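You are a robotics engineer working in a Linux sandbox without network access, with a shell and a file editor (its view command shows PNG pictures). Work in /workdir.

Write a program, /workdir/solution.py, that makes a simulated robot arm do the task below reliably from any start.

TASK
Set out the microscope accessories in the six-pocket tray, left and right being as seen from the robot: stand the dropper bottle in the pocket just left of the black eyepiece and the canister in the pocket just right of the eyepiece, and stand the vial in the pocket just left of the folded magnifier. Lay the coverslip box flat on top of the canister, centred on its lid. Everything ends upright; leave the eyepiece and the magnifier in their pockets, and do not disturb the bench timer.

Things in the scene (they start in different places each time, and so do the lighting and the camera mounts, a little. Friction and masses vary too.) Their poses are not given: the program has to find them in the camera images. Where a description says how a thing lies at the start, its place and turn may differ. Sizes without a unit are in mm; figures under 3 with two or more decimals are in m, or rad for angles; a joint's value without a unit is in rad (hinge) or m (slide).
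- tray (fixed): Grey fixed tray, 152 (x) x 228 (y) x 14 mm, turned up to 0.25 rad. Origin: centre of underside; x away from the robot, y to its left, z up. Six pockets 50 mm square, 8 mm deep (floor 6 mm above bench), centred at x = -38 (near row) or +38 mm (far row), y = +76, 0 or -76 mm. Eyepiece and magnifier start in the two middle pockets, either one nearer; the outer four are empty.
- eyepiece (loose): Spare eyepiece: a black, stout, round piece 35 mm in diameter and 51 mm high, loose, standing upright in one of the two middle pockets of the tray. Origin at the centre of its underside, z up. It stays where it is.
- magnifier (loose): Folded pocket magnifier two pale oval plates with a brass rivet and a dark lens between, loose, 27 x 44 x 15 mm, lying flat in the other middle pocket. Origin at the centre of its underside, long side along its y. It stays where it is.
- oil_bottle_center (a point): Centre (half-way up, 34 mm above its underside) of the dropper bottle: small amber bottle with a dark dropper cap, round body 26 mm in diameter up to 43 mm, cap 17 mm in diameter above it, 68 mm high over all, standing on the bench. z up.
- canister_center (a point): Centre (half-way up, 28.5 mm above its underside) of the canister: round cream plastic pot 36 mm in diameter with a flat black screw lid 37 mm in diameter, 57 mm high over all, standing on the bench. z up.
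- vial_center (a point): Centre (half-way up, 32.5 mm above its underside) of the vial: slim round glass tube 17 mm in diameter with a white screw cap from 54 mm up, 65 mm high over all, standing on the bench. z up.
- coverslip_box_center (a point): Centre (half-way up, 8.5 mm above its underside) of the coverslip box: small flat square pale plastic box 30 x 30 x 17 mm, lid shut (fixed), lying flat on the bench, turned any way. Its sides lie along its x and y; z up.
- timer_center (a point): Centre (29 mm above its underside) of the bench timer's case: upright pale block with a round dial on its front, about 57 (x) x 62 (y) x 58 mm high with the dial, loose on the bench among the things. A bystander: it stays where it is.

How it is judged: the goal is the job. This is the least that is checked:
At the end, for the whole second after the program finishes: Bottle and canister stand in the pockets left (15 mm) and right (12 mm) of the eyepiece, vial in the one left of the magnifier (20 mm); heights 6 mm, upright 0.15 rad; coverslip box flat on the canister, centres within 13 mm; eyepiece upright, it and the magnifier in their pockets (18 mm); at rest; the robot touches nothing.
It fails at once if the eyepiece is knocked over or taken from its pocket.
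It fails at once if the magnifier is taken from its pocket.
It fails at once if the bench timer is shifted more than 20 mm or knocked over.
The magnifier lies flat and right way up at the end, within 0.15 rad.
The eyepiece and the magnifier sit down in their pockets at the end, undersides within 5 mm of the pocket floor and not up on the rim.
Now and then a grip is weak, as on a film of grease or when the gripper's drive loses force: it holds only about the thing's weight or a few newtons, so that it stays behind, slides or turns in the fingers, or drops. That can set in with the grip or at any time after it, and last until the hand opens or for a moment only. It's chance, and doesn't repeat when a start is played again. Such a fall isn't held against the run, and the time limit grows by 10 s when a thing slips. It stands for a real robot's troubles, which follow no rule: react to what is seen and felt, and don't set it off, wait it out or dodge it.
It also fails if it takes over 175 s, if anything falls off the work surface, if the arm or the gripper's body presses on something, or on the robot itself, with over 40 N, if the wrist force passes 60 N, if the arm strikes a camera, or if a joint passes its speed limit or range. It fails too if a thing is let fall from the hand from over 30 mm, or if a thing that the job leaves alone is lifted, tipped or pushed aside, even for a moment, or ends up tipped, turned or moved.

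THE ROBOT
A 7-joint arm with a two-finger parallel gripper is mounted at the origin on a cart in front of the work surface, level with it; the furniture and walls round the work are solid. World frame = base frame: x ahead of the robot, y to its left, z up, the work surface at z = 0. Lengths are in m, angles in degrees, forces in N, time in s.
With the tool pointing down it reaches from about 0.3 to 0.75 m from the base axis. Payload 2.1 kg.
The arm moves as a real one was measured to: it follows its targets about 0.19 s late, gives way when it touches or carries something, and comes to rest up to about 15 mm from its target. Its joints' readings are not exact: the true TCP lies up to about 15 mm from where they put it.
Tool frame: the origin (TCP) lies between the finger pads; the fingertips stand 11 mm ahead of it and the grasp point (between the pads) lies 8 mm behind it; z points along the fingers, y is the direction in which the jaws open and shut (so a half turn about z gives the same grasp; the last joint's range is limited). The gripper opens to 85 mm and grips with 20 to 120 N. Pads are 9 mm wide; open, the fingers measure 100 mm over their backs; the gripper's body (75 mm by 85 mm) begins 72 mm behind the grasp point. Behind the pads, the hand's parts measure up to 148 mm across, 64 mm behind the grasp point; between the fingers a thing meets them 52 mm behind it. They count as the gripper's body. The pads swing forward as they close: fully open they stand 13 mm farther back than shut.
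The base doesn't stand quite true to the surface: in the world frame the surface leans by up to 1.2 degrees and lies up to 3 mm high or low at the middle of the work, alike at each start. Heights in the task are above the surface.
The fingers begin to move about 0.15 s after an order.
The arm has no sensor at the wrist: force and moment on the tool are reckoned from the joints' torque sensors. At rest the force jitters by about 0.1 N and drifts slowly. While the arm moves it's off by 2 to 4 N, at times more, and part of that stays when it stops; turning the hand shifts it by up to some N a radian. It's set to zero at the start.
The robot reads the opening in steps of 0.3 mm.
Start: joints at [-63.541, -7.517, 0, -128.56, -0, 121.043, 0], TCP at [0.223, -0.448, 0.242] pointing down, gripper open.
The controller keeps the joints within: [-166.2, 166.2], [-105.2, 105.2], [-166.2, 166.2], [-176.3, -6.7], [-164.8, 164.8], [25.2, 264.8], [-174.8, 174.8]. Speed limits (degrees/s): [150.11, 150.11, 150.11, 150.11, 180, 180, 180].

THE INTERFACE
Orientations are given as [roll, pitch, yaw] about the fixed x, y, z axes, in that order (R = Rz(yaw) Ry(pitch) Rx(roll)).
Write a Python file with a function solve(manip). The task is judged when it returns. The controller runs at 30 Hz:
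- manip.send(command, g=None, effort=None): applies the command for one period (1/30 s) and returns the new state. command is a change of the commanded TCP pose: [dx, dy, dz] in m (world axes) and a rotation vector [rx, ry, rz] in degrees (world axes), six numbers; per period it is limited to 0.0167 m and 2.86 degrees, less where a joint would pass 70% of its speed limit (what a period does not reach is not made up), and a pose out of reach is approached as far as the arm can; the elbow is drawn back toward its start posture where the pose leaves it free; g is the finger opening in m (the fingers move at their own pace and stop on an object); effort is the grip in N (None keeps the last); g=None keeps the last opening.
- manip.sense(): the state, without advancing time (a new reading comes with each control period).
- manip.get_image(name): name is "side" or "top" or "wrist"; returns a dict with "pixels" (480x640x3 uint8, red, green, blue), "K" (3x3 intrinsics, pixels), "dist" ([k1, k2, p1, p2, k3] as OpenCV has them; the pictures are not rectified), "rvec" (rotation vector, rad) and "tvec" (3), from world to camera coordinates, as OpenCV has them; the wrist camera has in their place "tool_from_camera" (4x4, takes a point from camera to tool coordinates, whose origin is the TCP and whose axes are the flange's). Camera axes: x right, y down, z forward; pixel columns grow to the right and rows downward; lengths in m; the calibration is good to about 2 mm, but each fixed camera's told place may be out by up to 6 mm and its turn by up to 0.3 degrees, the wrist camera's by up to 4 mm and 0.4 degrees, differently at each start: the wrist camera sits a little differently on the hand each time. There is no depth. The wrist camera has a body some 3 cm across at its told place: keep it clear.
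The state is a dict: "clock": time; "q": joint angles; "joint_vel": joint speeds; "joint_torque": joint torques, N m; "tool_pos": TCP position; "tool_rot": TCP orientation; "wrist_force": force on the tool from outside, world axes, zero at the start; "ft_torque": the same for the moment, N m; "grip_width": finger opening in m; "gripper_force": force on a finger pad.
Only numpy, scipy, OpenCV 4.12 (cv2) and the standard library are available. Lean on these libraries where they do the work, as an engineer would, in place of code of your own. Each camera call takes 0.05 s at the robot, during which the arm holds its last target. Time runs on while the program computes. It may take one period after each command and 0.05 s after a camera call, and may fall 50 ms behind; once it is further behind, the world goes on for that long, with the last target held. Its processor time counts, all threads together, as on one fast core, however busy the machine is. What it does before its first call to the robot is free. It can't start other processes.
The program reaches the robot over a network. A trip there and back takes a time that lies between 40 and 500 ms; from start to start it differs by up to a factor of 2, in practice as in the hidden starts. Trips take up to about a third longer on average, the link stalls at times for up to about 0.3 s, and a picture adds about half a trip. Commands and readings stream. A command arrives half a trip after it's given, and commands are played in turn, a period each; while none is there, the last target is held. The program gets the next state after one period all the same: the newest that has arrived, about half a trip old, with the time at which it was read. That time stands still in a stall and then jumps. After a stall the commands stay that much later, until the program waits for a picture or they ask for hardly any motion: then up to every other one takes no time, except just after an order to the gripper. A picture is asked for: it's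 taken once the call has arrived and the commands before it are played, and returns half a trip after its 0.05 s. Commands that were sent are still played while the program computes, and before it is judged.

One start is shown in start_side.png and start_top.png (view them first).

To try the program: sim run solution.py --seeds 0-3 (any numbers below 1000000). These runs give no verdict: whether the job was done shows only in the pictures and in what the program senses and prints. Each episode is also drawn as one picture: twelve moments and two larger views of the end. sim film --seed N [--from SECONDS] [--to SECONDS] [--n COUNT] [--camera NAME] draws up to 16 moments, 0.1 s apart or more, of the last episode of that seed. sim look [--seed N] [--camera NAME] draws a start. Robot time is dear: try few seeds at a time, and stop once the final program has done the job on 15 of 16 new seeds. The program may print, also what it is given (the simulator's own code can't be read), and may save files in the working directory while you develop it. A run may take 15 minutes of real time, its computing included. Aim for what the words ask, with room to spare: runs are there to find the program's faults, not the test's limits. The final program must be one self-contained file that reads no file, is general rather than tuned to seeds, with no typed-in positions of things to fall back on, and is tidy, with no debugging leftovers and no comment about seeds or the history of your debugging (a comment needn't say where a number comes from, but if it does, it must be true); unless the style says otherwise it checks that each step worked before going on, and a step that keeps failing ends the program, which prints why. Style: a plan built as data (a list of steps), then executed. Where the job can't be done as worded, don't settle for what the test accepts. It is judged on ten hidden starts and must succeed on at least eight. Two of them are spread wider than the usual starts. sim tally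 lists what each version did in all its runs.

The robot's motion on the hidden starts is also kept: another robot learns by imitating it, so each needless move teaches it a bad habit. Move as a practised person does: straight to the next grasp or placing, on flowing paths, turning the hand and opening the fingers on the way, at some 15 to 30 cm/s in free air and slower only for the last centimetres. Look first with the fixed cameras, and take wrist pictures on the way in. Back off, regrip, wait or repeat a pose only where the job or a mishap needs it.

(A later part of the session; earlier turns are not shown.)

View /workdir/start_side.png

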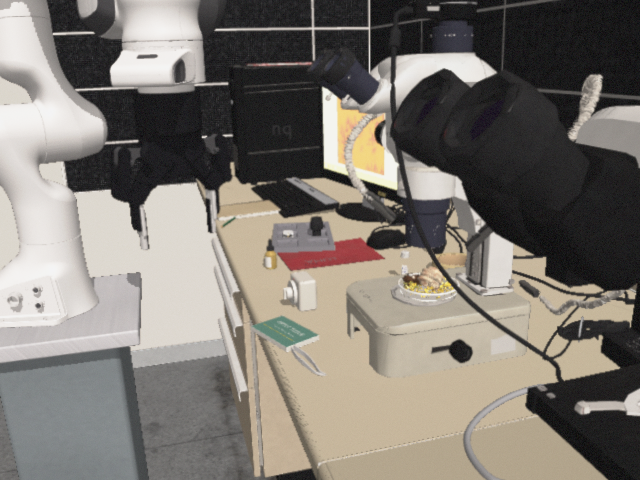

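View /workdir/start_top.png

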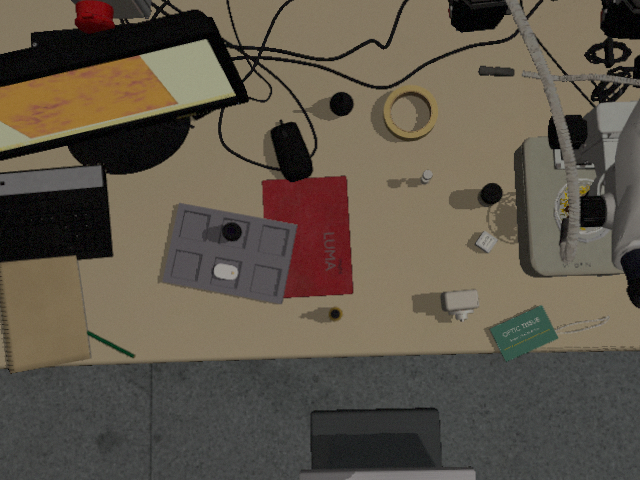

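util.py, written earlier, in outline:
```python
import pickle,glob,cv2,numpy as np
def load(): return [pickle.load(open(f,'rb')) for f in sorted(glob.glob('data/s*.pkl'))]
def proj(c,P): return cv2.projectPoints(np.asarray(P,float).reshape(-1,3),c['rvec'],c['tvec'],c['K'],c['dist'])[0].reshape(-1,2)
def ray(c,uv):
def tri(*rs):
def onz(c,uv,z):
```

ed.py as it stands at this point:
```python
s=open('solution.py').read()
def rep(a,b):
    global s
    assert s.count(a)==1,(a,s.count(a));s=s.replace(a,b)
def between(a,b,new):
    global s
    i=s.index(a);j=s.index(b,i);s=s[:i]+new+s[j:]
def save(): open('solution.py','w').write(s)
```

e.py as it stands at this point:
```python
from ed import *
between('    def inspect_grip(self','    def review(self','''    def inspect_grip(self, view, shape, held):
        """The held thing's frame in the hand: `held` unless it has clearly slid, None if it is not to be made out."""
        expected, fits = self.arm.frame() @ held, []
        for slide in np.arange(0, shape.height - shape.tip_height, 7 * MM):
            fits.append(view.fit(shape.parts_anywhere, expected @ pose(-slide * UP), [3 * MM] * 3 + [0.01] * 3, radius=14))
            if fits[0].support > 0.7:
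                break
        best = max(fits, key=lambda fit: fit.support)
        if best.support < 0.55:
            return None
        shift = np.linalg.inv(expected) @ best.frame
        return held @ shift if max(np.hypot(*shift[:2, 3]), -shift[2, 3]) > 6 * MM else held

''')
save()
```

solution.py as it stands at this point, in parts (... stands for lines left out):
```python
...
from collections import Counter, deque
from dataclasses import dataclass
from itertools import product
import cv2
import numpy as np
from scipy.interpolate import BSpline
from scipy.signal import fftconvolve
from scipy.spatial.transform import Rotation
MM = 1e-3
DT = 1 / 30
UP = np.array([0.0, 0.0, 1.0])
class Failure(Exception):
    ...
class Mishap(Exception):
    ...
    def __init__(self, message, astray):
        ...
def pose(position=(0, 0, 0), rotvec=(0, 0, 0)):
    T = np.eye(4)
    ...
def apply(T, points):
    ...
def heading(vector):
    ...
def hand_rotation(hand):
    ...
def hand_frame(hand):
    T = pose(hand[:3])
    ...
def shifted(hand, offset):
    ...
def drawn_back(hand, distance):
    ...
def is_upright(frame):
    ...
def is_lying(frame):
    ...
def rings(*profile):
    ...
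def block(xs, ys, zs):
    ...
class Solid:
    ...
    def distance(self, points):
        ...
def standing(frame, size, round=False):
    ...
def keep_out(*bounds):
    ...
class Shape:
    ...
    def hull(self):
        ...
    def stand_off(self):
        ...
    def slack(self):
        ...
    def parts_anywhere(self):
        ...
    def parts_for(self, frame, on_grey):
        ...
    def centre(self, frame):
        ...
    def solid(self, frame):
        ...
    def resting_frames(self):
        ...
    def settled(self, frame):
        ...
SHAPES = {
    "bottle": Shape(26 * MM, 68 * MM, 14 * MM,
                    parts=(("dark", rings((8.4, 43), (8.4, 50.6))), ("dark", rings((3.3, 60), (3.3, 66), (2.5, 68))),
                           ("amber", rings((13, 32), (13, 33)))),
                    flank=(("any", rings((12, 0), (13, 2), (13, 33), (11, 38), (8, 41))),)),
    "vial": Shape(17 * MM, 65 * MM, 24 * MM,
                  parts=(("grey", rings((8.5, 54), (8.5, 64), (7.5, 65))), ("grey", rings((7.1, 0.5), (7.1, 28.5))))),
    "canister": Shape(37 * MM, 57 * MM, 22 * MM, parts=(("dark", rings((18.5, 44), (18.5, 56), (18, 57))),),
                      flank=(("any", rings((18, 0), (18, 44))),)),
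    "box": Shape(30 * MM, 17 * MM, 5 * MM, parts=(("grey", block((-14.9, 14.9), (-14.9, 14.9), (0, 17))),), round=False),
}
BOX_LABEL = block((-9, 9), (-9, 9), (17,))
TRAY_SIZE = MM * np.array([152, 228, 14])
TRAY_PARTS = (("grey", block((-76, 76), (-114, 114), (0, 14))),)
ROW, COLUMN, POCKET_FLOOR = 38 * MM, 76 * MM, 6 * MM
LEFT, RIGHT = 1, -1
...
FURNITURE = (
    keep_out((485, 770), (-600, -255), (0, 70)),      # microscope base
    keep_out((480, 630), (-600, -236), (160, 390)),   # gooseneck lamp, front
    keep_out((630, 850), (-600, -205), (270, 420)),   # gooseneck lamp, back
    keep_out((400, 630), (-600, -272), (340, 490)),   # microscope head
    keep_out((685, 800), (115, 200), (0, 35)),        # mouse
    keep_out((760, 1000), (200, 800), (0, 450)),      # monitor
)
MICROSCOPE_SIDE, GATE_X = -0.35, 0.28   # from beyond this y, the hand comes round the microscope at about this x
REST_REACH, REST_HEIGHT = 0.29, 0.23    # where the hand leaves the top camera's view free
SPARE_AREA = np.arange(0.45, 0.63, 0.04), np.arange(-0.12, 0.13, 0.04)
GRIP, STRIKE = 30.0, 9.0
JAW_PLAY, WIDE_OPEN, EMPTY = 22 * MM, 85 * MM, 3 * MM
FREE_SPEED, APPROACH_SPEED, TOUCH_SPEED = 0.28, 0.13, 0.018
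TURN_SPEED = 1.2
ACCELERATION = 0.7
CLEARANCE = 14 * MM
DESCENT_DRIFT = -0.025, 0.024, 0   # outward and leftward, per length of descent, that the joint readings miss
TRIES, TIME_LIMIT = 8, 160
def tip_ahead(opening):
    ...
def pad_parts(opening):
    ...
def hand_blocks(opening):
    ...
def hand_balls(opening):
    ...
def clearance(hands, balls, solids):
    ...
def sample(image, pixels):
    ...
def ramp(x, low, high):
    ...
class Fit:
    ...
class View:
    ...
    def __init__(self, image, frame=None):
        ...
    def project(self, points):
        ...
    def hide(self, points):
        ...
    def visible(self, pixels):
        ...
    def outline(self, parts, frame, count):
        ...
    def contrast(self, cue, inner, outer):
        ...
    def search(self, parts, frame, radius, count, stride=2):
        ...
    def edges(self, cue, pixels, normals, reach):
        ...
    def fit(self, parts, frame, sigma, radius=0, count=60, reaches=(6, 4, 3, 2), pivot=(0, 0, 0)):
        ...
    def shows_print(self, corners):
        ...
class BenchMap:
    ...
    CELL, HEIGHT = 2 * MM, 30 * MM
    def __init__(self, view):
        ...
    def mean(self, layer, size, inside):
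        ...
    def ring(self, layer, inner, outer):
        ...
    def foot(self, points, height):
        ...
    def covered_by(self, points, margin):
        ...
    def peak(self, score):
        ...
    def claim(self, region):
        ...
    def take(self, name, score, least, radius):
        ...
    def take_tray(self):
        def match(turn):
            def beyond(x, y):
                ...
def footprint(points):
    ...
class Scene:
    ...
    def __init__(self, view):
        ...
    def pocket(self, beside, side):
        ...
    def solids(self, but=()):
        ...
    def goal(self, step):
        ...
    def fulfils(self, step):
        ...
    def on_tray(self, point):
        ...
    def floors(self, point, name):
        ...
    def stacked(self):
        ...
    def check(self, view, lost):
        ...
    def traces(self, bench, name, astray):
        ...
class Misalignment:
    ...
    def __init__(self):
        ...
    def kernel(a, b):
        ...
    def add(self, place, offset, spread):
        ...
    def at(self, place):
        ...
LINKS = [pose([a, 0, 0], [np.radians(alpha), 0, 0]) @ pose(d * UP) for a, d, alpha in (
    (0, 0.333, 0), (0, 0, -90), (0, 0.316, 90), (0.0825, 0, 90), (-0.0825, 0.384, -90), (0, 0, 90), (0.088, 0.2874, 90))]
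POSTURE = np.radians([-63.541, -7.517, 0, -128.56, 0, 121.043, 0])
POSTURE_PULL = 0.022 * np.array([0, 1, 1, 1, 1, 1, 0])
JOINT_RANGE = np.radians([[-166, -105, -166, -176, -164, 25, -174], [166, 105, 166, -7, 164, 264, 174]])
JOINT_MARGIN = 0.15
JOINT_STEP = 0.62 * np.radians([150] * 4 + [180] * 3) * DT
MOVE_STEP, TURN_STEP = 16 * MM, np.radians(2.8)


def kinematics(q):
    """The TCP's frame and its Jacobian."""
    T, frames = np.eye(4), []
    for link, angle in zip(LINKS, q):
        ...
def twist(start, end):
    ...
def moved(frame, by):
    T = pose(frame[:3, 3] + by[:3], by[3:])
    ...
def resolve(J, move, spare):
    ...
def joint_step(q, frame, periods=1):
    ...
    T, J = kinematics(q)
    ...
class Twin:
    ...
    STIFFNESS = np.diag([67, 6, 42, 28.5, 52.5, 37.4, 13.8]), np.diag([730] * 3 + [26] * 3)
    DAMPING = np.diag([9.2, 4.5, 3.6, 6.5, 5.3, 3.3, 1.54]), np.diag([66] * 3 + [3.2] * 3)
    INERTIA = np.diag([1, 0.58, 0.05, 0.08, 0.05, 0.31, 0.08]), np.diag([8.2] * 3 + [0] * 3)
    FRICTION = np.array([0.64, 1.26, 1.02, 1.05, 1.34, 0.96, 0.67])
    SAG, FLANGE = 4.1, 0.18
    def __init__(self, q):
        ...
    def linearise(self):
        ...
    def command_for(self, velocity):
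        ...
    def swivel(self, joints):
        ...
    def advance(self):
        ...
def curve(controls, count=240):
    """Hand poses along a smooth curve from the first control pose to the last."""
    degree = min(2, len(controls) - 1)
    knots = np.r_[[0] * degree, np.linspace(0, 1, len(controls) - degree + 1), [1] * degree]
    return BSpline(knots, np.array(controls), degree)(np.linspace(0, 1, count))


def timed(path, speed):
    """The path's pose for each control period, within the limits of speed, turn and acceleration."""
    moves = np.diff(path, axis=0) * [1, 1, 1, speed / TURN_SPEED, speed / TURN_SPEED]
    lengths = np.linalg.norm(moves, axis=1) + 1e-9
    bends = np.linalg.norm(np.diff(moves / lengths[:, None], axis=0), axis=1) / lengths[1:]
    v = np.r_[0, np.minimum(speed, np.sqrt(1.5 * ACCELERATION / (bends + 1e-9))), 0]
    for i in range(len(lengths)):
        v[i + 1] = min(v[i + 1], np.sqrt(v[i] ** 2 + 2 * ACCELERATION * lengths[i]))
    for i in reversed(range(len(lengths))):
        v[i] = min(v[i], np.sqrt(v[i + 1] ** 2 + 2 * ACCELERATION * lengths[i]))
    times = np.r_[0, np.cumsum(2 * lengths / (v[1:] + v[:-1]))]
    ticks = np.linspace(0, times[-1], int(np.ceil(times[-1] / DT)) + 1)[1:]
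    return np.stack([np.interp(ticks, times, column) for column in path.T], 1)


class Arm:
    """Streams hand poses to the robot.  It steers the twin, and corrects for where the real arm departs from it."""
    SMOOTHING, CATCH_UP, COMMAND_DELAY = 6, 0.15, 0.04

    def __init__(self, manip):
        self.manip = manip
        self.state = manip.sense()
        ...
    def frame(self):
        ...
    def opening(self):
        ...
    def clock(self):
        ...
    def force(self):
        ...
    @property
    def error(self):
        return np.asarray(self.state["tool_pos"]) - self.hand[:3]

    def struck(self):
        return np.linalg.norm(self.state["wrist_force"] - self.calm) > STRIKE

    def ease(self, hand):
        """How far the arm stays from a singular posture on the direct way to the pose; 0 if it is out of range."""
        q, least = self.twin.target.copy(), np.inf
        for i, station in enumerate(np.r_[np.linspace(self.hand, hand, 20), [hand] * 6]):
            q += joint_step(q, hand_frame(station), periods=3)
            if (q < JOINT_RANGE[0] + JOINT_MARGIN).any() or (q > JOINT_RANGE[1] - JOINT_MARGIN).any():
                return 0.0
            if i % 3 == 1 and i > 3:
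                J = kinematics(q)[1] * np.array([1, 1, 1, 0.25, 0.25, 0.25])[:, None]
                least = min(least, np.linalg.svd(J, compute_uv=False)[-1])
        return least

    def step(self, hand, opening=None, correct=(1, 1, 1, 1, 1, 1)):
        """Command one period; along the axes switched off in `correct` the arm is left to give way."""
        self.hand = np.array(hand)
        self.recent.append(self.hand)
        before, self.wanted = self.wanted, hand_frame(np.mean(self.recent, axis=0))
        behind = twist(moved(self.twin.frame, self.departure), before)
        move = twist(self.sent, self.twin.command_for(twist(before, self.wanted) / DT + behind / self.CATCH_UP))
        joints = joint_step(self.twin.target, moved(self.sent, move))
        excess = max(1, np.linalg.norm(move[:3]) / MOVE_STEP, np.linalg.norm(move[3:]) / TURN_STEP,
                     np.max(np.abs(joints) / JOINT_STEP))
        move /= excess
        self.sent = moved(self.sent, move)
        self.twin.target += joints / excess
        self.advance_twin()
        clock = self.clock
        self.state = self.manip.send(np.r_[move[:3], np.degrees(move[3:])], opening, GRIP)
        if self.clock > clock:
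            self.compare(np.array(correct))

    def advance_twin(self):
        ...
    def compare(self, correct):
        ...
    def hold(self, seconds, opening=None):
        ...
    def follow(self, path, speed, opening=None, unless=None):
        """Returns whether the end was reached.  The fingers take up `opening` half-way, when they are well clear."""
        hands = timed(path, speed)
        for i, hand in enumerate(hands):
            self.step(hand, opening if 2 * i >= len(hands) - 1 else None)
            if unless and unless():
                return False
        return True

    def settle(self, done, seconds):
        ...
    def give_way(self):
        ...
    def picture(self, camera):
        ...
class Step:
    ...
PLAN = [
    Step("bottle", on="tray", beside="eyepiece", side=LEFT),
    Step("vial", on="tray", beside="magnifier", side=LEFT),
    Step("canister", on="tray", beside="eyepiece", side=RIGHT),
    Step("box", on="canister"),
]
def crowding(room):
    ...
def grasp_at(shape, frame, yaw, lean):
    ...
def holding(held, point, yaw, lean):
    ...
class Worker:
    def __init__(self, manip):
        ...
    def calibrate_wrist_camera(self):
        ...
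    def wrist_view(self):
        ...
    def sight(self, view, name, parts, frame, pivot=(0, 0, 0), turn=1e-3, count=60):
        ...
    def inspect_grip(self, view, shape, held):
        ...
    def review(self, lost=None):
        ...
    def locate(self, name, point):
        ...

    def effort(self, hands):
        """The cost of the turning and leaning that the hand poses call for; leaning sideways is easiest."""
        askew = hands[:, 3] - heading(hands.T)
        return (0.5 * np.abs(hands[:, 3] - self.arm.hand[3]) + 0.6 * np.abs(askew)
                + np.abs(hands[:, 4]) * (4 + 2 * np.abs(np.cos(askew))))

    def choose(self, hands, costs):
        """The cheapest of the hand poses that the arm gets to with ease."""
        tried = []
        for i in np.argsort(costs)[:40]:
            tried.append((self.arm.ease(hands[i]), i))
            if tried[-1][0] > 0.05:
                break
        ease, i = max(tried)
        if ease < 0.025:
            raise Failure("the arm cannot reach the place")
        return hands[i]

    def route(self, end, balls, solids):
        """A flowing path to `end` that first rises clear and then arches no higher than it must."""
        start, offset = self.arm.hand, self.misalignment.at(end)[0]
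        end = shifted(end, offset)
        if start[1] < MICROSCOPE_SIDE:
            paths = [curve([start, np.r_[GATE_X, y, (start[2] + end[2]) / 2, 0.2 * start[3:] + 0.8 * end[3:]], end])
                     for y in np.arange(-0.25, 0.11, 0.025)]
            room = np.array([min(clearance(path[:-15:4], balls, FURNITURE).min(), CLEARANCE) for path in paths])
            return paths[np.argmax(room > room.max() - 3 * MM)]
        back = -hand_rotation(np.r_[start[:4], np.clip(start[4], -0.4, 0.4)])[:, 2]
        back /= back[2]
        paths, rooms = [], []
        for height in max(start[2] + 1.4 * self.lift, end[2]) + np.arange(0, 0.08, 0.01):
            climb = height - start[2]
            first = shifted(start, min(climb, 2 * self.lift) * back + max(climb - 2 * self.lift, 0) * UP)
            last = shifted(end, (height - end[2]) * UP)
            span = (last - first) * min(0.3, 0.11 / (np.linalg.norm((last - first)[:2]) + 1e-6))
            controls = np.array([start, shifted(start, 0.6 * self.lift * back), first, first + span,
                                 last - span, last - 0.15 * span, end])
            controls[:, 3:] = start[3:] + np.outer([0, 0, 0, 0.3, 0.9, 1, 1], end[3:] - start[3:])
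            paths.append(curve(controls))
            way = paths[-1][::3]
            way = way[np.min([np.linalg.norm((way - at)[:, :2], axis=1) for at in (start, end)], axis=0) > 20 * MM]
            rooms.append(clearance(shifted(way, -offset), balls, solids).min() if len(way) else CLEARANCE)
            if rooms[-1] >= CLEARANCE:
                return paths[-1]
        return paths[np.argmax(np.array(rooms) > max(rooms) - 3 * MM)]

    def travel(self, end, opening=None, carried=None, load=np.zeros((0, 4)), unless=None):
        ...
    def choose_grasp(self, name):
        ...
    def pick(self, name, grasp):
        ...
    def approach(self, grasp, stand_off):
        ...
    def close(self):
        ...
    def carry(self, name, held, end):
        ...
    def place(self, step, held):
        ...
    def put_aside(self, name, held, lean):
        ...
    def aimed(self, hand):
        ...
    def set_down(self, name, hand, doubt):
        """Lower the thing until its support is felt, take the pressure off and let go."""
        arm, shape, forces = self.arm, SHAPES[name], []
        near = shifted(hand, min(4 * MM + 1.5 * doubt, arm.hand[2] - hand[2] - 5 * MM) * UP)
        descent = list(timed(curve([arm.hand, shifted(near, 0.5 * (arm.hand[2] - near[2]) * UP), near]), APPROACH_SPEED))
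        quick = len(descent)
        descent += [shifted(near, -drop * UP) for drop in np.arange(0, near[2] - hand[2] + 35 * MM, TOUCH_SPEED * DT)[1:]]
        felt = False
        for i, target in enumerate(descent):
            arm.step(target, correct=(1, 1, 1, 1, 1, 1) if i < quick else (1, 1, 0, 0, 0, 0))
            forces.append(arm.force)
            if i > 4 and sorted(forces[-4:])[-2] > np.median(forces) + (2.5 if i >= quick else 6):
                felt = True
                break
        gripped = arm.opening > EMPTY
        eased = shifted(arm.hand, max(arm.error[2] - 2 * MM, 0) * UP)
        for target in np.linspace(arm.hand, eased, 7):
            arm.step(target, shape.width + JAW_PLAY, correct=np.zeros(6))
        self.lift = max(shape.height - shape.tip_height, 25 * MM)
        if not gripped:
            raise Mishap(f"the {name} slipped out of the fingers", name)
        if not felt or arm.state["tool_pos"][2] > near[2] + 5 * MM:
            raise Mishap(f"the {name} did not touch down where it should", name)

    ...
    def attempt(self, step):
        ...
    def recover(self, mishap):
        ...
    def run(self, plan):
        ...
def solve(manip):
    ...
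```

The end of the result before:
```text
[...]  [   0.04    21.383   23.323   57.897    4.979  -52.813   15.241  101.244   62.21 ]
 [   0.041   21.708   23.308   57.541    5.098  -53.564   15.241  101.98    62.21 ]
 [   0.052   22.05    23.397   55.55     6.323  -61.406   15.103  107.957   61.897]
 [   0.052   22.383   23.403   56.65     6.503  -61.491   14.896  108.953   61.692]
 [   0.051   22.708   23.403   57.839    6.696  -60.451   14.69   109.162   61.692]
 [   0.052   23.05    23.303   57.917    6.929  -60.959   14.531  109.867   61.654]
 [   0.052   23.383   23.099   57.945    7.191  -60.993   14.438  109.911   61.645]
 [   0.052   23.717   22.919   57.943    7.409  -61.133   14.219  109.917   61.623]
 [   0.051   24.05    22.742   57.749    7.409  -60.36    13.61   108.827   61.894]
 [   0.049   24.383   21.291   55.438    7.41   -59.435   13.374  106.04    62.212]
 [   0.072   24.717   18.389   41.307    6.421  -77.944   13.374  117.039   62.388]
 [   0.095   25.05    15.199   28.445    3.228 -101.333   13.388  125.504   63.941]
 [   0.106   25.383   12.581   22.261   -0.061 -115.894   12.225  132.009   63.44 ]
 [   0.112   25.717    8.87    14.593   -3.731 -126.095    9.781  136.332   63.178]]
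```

```bash
cd /workdir && cat > rep.py <<'E'
from util import *
import solution as S,sys
seed=int(sys.argv[1]);t0,t1=map(float,sys.argv[2:4])
d=pickle.load(open('data/r%03d.pkl'%seed,'rb'));L=d['log']
tw=S.Twin(np.radians(d['pics'][0][2]['q']));sent=tw.frame
pics={p[1] for p in d['pics']}
np.set_printoptions(precision=0,suppress=True)
for i,(c,g,s) in enumerate(L):
    mv=np.r_[c[:3],np.radians(c[3:])];sent=S.moved(sent,mv);j=S.joint_step(tw.target,sent);tw.target+=j;tw.advance()
    if i in pics:
        for _ in range(10): tw.advance()
    if t0<=s['clock']<=t1: print('%.2f'%s['clock'],'mv %.1f'%(np.linalg.norm(c[:3])*1e3),'tgt',np.degrees(j)[[1,3,5]]*30,'twin',np.degrees(tw.speed)[[1,3,5]],tw.frame[:3,3]*1e3,'real',np.array(s['joint_vel'])[[1,3,5]],np.array(s['tool_pos'])*1e3)
E
python3 rep.py 15 23.6 25.3; python3 - <<'E'
from util import *
for seed in range(8,16):
  d=pickle.load(open('data/r%03d.pkl'%seed,'rb'));v=np.abs([l[2]['joint_vel'] for l in d['log']]);print(seed,np.round(v.max(0)),np.round(np.percentile(v,97,axis=0)))
E
```

```text
23.62 mv 4.0 tgt [  4.  21. -16.] twin [-1.  3. -5.] [614. 412.  36.] real [ 0. -0. -0.] [613. 414.  37.]
23.65 mv 4.7 tgt [ -6.   8. -15.] twin [-1.  5. -6.] [614. 412.  37.] real [ 0. -1. -0.] [613. 414.  37.]
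23.68 mv 8.7 tgt [-18.   6. -23.] twin [-2.  7. -9.] [615. 411.  40.] real [-0. -2.  0.] [613. 414.  36.]
23.72 mv 6.6 tgt [ -3.  22. -24.] twin [ -3.   9. -12.] [616. 410.  43.] real [-1. -2.  0.] [612. 413.  36.]
23.74 mv 5.0 tgt [  2.  23. -20.] twin [ -3.  11. -14.] [617. 409.  46.] real [-1. -2.  0.] [612. 413.  36.]
23.78 mv 3.1 tgt [  6.  22. -16.] twin [ -3.  12. -16.] [619. 408.  50.] real [-2. -2.  0.] [612. 413.  36.]
23.82 mv 2.4 tgt [  8.  22. -14.] twin [ -3.  14. -17.] [620. 407.  55.] real [-1. -0. -0.] [612. 413.  36.]
23.85 mv 1.5 tgt [  6.  16. -10.] twin [ -3.  14. -17.] [622. 406.  59.] real [-0. -0. -0.] [612. 413.  37.]
23.88 mv 2.7 tgt [-18. -25.   6.] twin [ -3.  11. -15.] [623. 405.  63.] real [-0.  0. -0.] [612. 413.  37.]
23.92 mv 4.7 tgt [-41. -64.  22.] twin [ -6.   5. -10.] [624. 403.  66.] real [ 0.  2. -2.] [613. 412.  37.]
23.95 mv 6.5 tgt [-56. -92.  31.] twin [-7.  0. -6.] [625. 402.  69.] real [ 0.  4. -5.] [613. 412.  37.]
23.98 mv 4.6 tgt [-54. -91.  48.] twin [-10.  -8.  -0.] [626. 400.  72.] real [ 0.  7. -7.] [613. 411.  38.]
24.02 mv 6.7 tgt [-58. -91.  38.] twin [-14. -16.   2.] [626. 398.  74.] real [ -0.  10. -11.] [614. 411.  40.]
24.05 mv 7.2 tgt [-59. -92.  39.] twin [-19. -25.   6.] [626. 395.  76.] real [ -1.  13. -14.] [615. 410.  43.]
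24.08 mv 7.9 tgt [-60. -92.  38.] twin [-24. -34.  11.] [626. 392.  77.] real [ -2.  15. -16.] [617. 409.  46.]
24.12 mv 8.4 tgt [-60. -92.  37.] twin [-28. -43.  16.] [625. 389.  79.] real [ -2.  16. -17.] [618. 408.  50.]
24.15 mv 8.8 tgt [-59. -92.  38.] twin [-33. -51.  21.] [624. 385.  80.] real [ -2.  17. -17.] [620. 407.  55.]
24.18 mv 9.2 tgt [-58. -92.  40.] twin [-37. -58.  25.] [622. 380.  82.] real [ -2.  16. -16.] [622. 406.  59.]
24.22 mv 9.8 tgt [-57. -93.  41.] twin [-40. -65.  29.] [621. 375.  83.] real [ -3.  11. -12.] [624. 405.  64.]
24.25 mv 10.4 tgt [-57. -93.  43.] twin [-44. -71.  32.] [619. 370.  84.] real [-7.  2. -5.] [626. 404.  67.]
24.28 mv 11.1 tgt [-56. -93.  46.] twin [-46. -76.  35.] [616. 363.  85.] real [-9. -4. -1.] [627. 402.  70.]
24.32 mv 11.8 tgt [-55. -93.  49.] twin [-49. -81.  38.] [613. 356.  86.] real [-13. -13.   0.] [628. 400.  73.]
24.35 mv 12.5 tgt [-54. -94.  54.] twin [-51. -85.  41.] [610. 348.  86.] real [-18. -23.   4.] [628. 398.  75.]
24.38 mv 13.2 tgt [-52. -95.  60.] twin [-52. -89.  45.] [607. 339.  86.] real [-23. -34.  12.] [628. 395.  77.]
24.42 mv 14.2 tgt [-52. -97.  74.] twin [-53. -92.  50.] [605. 328.  85.] real [-28. -43.  18.] [628. 392.  78.]
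24.45 mv 3.7 tgt [ 3.  5. 15.] twin [-50. -89.  50.] [602. 318.  84.] real [-33. -51.  22.] [627. 388.  80.]
24.48 mv 4.1 tgt [ 10.  30. -23.] twin [-45. -78.  43.] [599. 308.  83.] real [-36. -56.  25.] [626. 385.  81.]
24.52 mv 8.3 tgt [-19. -27.  14.] twin [-41. -70.  37.] [597. 298.  83.] real [-40. -59.  33.] [626. 380.  84.]
24.54 mv 8.9 tgt [-23. -37.  16.] twin [-38. -63.  32.] [595. 289.  83.] real [-43. -60.  36.] [626. 377.  86.]
24.58 mv 9.3 tgt [-27. -45.  21.] twin [-35. -58.  28.] [592. 280.  83.] real [-47. -60.  39.] [628. 371.  92.]
24.62 mv 9.0 tgt [-21. -40.  17.] twin [-33. -54.  25.] [590. 270.  83.] real [-50. -59.  41.] [630. 366.  98.]
24.65 mv 8.9 tgt [-21. -39.  16.] twin [-31. -51.  22.] [587. 262.  83.] real [-53. -59.  43.] [633. 360. 105.]
24.68 mv 8.7 tgt [-21. -38.  17.] twin [-30. -49.  21.] [584. 253.  83.] real [-54. -60.  44.] [636. 356. 110.]
24.72 mv 9.3 tgt [-20. -36.  13.] twin [-28. -47.  19.] [582. 244.  82.] real [-57. -60.  49.] [642. 347. 121.]
24.75 mv 9.4 tgt [-20. -34.  12.] twin [-27. -45.  18.] [579. 236.  82.] real [-58. -62.  51.] [647. 339. 130.]
24.78 mv 9.5 tgt [-20. -34.  12.] twin [-25. -43.  16.] [575. 227.  81.] real [-55. -63.  34.] [650. 330. 138.]
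24.82 mv 9.4 tgt [-19. -33.  11.] twin [-24. -42.  15.] [572. 219.  80.] real [-51. -67.  14.] [649. 319. 144.]
24.85 mv 9.3 tgt [-21. -35.  13.] twin [-23. -40.  15.] [569. 210.  80.] real [-45. -71.  11.] [644. 309. 145.]
24.88 mv 9.0 tgt [-21. -36.  15.] twin [-23. -39.  14.] [566. 202.  79.] real [-39. -75.  13.] [637. 298. 143.]
24.91 mv 8.8 tgt [-20. -35.  15.] twin [-22. -39.  14.] [563. 193.  78.] real [-35. -78.  16.] [631. 290. 139.]
24.95 mv 8.9 tgt [-19. -34.  15.] twin [-21. -38.  15.] [559. 185.  77.] real [-28. -79.  21.] [620. 276. 129.]
24.98 mv 8.8 tgt [-18. -33.  18.] twin [-21. -37.  15.] [556. 176.  76.] real [-24. -76.  25.] [613. 268. 123.]
25.02 mv 8.7 tgt [-19. -32.  16.] twin [-20. -37.  16.] [553. 168.  75.] real [-18. -70.  29.] [602. 255. 111.]
25.05 mv 8.8 tgt [-23. -31.  13.] twin [-20. -36.  16.] [550. 159.  74.] real [-16. -64.  29.] [594. 245. 102.]
25.08 mv 8.8 tgt [-22. -30.  14.] twin [-20. -35.  16.] [548. 151.  74.] real [-15. -57.  27.] [587. 235.  93.]
25.12 mv 8.8 tgt [-22. -29.  13.] twin [-20. -34.  16.] [545. 142.  73.] real [-14. -52.  25.] [581. 226.  86.]
25.15 mv 8.8 tgt [-21. -28.  13.] twin [-20. -33.  16.] [542. 133.  73.] real [-15. -47.  22.] [576. 217.  81.]
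25.18 mv 8.9 tgt [-20. -27.  13.] twin [-21. -32.  15.] [540. 125.  73.] real [-17. -43.  20.] [571. 208.  76.]
25.22 mv 8.8 tgt [-18. -26.  13.] twin [-21. -31.  15.] [538. 116.  74.] real [-18. -41.  18.] [567. 199.  73.]
25.25 mv 8.8 tgt [-18. -25.  13.] twin [-21. -30.  14.] [536. 107.  74.] real [-20. -39.  16.] [564. 190.  71.]
25.28 mv 8.8 tgt [-17. -24.  12.] twin [-20. -29.  14.] [534.  98.  75.] real [-21. -37.  15.] [560. 182.  70.]
8 [ 52.  60.  30.  55. 110.  66. 112.] [36. 44. 15. 40. 65. 44. 88.]
9 [ 35.  68.  19.  65. 111.  55. 105.] [21. 40. 14. 35. 51. 31. 74.]
10 [ 40.  59.  21.  58. 105.  67. 111.] [25. 46. 10. 44. 50. 40. 61.]
11 [24. 58. 15. 59. 21. 36. 49.] [23. 43. 13. 48.  8. 22. 44.]
12 [25. 59. 19. 66. 21. 37. 48.] [23. 45. 14. 45. 13. 22. 43.]
13 [25. 58. 18. 63. 21. 37. 46.] [22. 47. 13. 47. 13. 29. 37.]
14 [24. 59. 16. 49. 21. 38. 39.] [22. 39. 11. 43.  8. 22. 31.]
15 [25. 59. 17. 79. 20. 51. 71.] [23. 39. 13. 44. 12. 29. 67.]
```

```bash
cd /workdir && cat > e.py <<'E'
from ed import *
between('def timed(path','class Arm:','')
rep("MOVE_STEP, TURN_STEP =","JOINT_PACE = np.radians([45] * 4 + [85] * 3)   # joint speeds that the arm follows well\nMOVE_STEP, TURN_STEP =")
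between('    def ease(self','    def step(self','''    def postures(self, hands):
        """The joint angles as the hand goes through the poses, which lie some periods apart."""
        postures = [self.twin.target]
        for hand in hands:
            postures.append(postures[-1] + joint_step(postures[-1], hand_frame(hand), periods=3))
        return np.array(postures[1:])

    def ease(self, hand):
        """How far the arm stays from a singular posture on the way down to the pose; 0 if it is out of range."""
        above = shifted(hand, 70 * MM * UP)
        postures = self.postures(np.r_[np.linspace(self.hand, above, 18), np.linspace(above, hand, 6)])
        if (postures < JOINT_RANGE[0] + JOINT_MARGIN).any() or (postures > JOINT_RANGE[1] - JOINT_MARGIN).any():
            return 0.0
        scale = np.array([1, 1, 1, 0.25, 0.25, 0.25])[:, None]
        return min(np.linalg.svd(kinematics(q)[1] * scale, compute_uv=False)[-1] for q in postures[5::3])

    def timed(self, path, speed):
        """The path's pose for each control period, within the limits of speed, turn, joint speed and acceleration."""
        moves = np.diff(path, axis=0) * [1, 1, 1, speed / TURN_SPEED, speed / TURN_SPEED]
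        lengths = np.linalg.norm(moves, axis=1) + 1e-9
        bends = np.linalg.norm(np.diff(moves / lengths[:, None], axis=0), axis=1) / lengths[1:]
        stations = np.linspace(0, len(moves), 25).astype(int)
        least_times = np.max(np.abs(np.diff(self.postures(path[stations]), axis=0)) / JOINT_PACE, axis=1)
        stretch = np.maximum(1, speed * least_times / np.add.reduceat(lengths, stations[:-1]))
        lengths *= np.interp(np.arange(len(moves)), (stations[1:] + stations[:-1]) / 2, np.minimum(stretch, 3))
        v = np.r_[0, np.minimum(speed, np.sqrt(1.5 * ACCELERATION / (bends + 1e-9))), 0]
        for i in range(len(lengths)):
            v[i + 1] = min(v[i + 1], np.sqrt(v[i] ** 2 + 2 * ACCELERATION * lengths[i]))
        for i in reversed(range(len(lengths))):
            v[i] = min(v[i], np.sqrt(v[i + 1] ** 2 + 2 * ACCELERATION * lengths[i]))
        times = np.r_[0, np.cumsum(2 * lengths / (v[1:] + v[:-1]))]
        ticks = np.linspace(0, times[-1], int(np.ceil(times[-1] / DT)) + 1)[1:]
        return np.stack([np.interp(ticks, times, column) for column in path.T], 1)

''')
rep("hands = timed(path, speed)","hands = self.timed(path, speed)")
rep("list(timed(curve(","list(arm.timed(curve(")
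between('    def choose(self','    def route(self','''    def choose(self, hands, costs):
        """The cheapest of the hand poses, with the cost of an awkward posture added."""
        best, least = None, np.inf
        for i in np.argsort(costs)[:40]:
            if costs[i] > least - 0.2:
                break
            ease = self.arm.ease(hands[i])
            cost = costs[i] + (max(0.055 - ease, 0) / 0.008) ** 2
            if ease > 0.025 and cost < least:
                best, least = hands[i], cost
        if best is None:
            raise Failure("the arm cannot reach the place")
        return best

''')
save()
E
python3 e.py; cat off.py; cat plant.py | head -60
```

```text
from util import *
import solution as S,time
for k,d in enumerate(load()):
    class M:
        def sense(s): return d['s']
        def get_image(s,n): return d[n]
    t=time.process_time();w=S.Worker(M());print(k,time.process_time()-t)
    for n in ('bottle','vial','canister','box'):
        t=time.process_time();g=w.choose_grasp(n);
        if n=='bottle':
            p=w.route(w.hover_over(S.SHAPES[n],g),S.hand_balls(.05),None);print('   start',S.clearance(p,S.hand_balls(.06),S.FURNITURE).min(),time.process_time()-t)
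        w.arm.hand=g;del w.scene.things[n]
from sysid3 import *
import solution as S
class Plant:
    def __init__(s,T=.17,fs=1,seed=0,stall=None):
        s.p=np.load('data/p_0.022.npy');s.rng=np.random.default_rng(seed);s.p[14:21]*=fs*(1+.1*s.rng.standard_normal(7));s.T=T
        s.q=Q0.copy();s.v=np.zeros(7);s.fr=np.zeros(7);s.qd=Q0.copy();s.G=kin(Q0)[0];s.t=0;s.Q=[];s.H=[(0,s.q,s.v)];s.last=0;s.stall=stall or [];s.w=.08526
        s.run(1);s.log=[]
    def run(s,dur):
        h=1/120;P=s.p
        for _ in range(int(round(dur/h))):
            while s.Q and s.Q[0][0]<=s.t:
                c=s.Q.pop(0)[1];s.G=S.moved(s.G,np.r_[c[:3],np.radians(c[3:])]);s.qd=s.qd+S.joint_step(s.qd,s.G)
            if round(s.t*120)%4==0: s.dy=dyn(s.q)
            M,Jv,Jw,Jz=s.dy;Jv=Jv-P[32]*Jz;G=Jv@Jv.T;W=Jw@Jw.T
            Kp=np.diag(P[:7])+P[28]*G+P[29]*W;Kd=np.diag(P[7:14])+P[30]*G+P[31]*W;M=M+np.diag(P[21:28])
            Ai=np.linalg.inv(M/h+Kd);v=Ai@(M@s.v/h+Kp@(s.qd-s.q)+P[36:43]+s.fr)
            for j in list(range(7))*4:
                n=min(max(s.fr[j]-v[j]/Ai[j,j],-P[14+j]),P[14+j]);v=v+Ai[j]*(n-s.fr[j]);s.fr[j]=n
            s.v=v;s.q=s.q+h*v;s.t+=h;s.H.append((s.t,s.q,s.v))
    def sense(s):
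        t=s.t-s.T/2
        for a in s.stall:
            if a<s.t<a+.25: t=a-s.T/2
        t,q,v=s.H[int(t*120)];T=kin(q)[0]
        return dict(clock=t,q=np.degrees(q),joint_vel=np.degrees(v),tool_pos=T[:3,3],tool_rot=Rot.from_matrix(T[:3,:3]).as_euler('xyz',degrees=True),grip_width=s.w,wrist_force=np.zeros(3),gripper_force=0)
    def send(s,c,g=None,e=None):
        t=s.t+s.T/2+.03
        for a in s.stall:
            if a<s.t<a+.25: t=a+.25+s.T/2
        s.last=max(t,s.last+(1/30 if np.linalg.norm(c[:3])>1e-3 else 1/60));s.Q.append((s.last,np.array(c)));s.run(1/30);return s.sense()
    def get_image(s,n): s.run(max(s.last-s.t-s.T/2-.03,0)+.05+1.5*s.T)
def test(show=False,**k):
    m=Plant(**k);a=S.Arm(m);a.picture('t');a.picture('t');L=[];st=a.step
    def step(*x,**y):
        st(*x,**y);L.append((m.t,a.wanted,a.sent,a.departure.copy(),a.lateness))
    a.step=step;E=[]
    H=lambda x,y,z,w=0,l=0:np.array([x,y,z,np.radians(w),np.radians(l)])
    a.follow(S.curve([a.hand,H(.28,-.1,.2,-20),H(.6,-.08,.1)]),.28)
    for tgt,nx in [(H(.605,-.09,.025),H(.53,.33,.085)),(H(.535,.332,.03),H(.47,-.18,.09,60,14)),(H(.465,-.19,.03,60,14),H(.6,.2,.09,40,14)),(H(.598,.198,.04,40,14),H(.68,0,.07,-30)),(H(.684,.003,.015,-32),None)]:
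        a.hold(.3);t=m.t;a.picture('w');e0=np.linalg.norm(kin(m.H[int((t+m.T/2+.02)*120)][1])[0][:3,3]-a.state['tool_pos'])
        up=S.shifted(tgt,[0,0,.7*(a.hand[2]-tgt[2])]);a.follow(S.curve([a.hand,up,(up+tgt)/2,tgt]),.13);t=m.t
        a.settle(lambda e:(abs(e)<[.0012,.0012,.003]).all(),1.5);t=m.t-t;a.hold(.6);E.append(np.r_[a.error*1e3,t,e0*1e3])
        if nx is not None:
            s=a.hand;f=s.copy();f[2]=.12;l=nx.copy();l[2]=.12;a.follow(S.curve([s,(s+f)/2,f,f+.25*(l-f),f+.75*(l-f),l,nx]),.28)
    E=np.array(E)
    if show:
        t=np.array([l[0] for l in L]);X=[kin(m.H[min(int((x+m.T/2+.04)*120),len(m.H)-1)][1])[0] for x in t]
        e=np.array([S.twist(l[1],x) for l,x in zip(L,X)]);c=np.array([S.twist(l[1],l[2]) for l in L])
        plot([('err',t,e[:,:3]*1e3,10),('rot',t,np.degrees(e[:,3:]),2),('cmd-ref',t,c[:,:3]*1e3,40),('cmdrot',t,np.degrees(c[:,3:]),5),('dep',t,[l[3][:3]*1e3 for l in L],10),('late',t,[l[4] for l in L],.3)]);print(E)
    return np.r_[np.sqrt((E**2).mean(0)),abs(E[:,:3]).max()]
if __name__=='__main__':
    print(test(True))
    for k in [dict(fs=.75,seed=1),dict(fs=1.3,seed=2),dict(T=.3,seed=3),dict(T=.1,seed=4),dict(stall=[3,5.4,8.3,12,15.5],seed=5)]: print(k,test(**k))
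```

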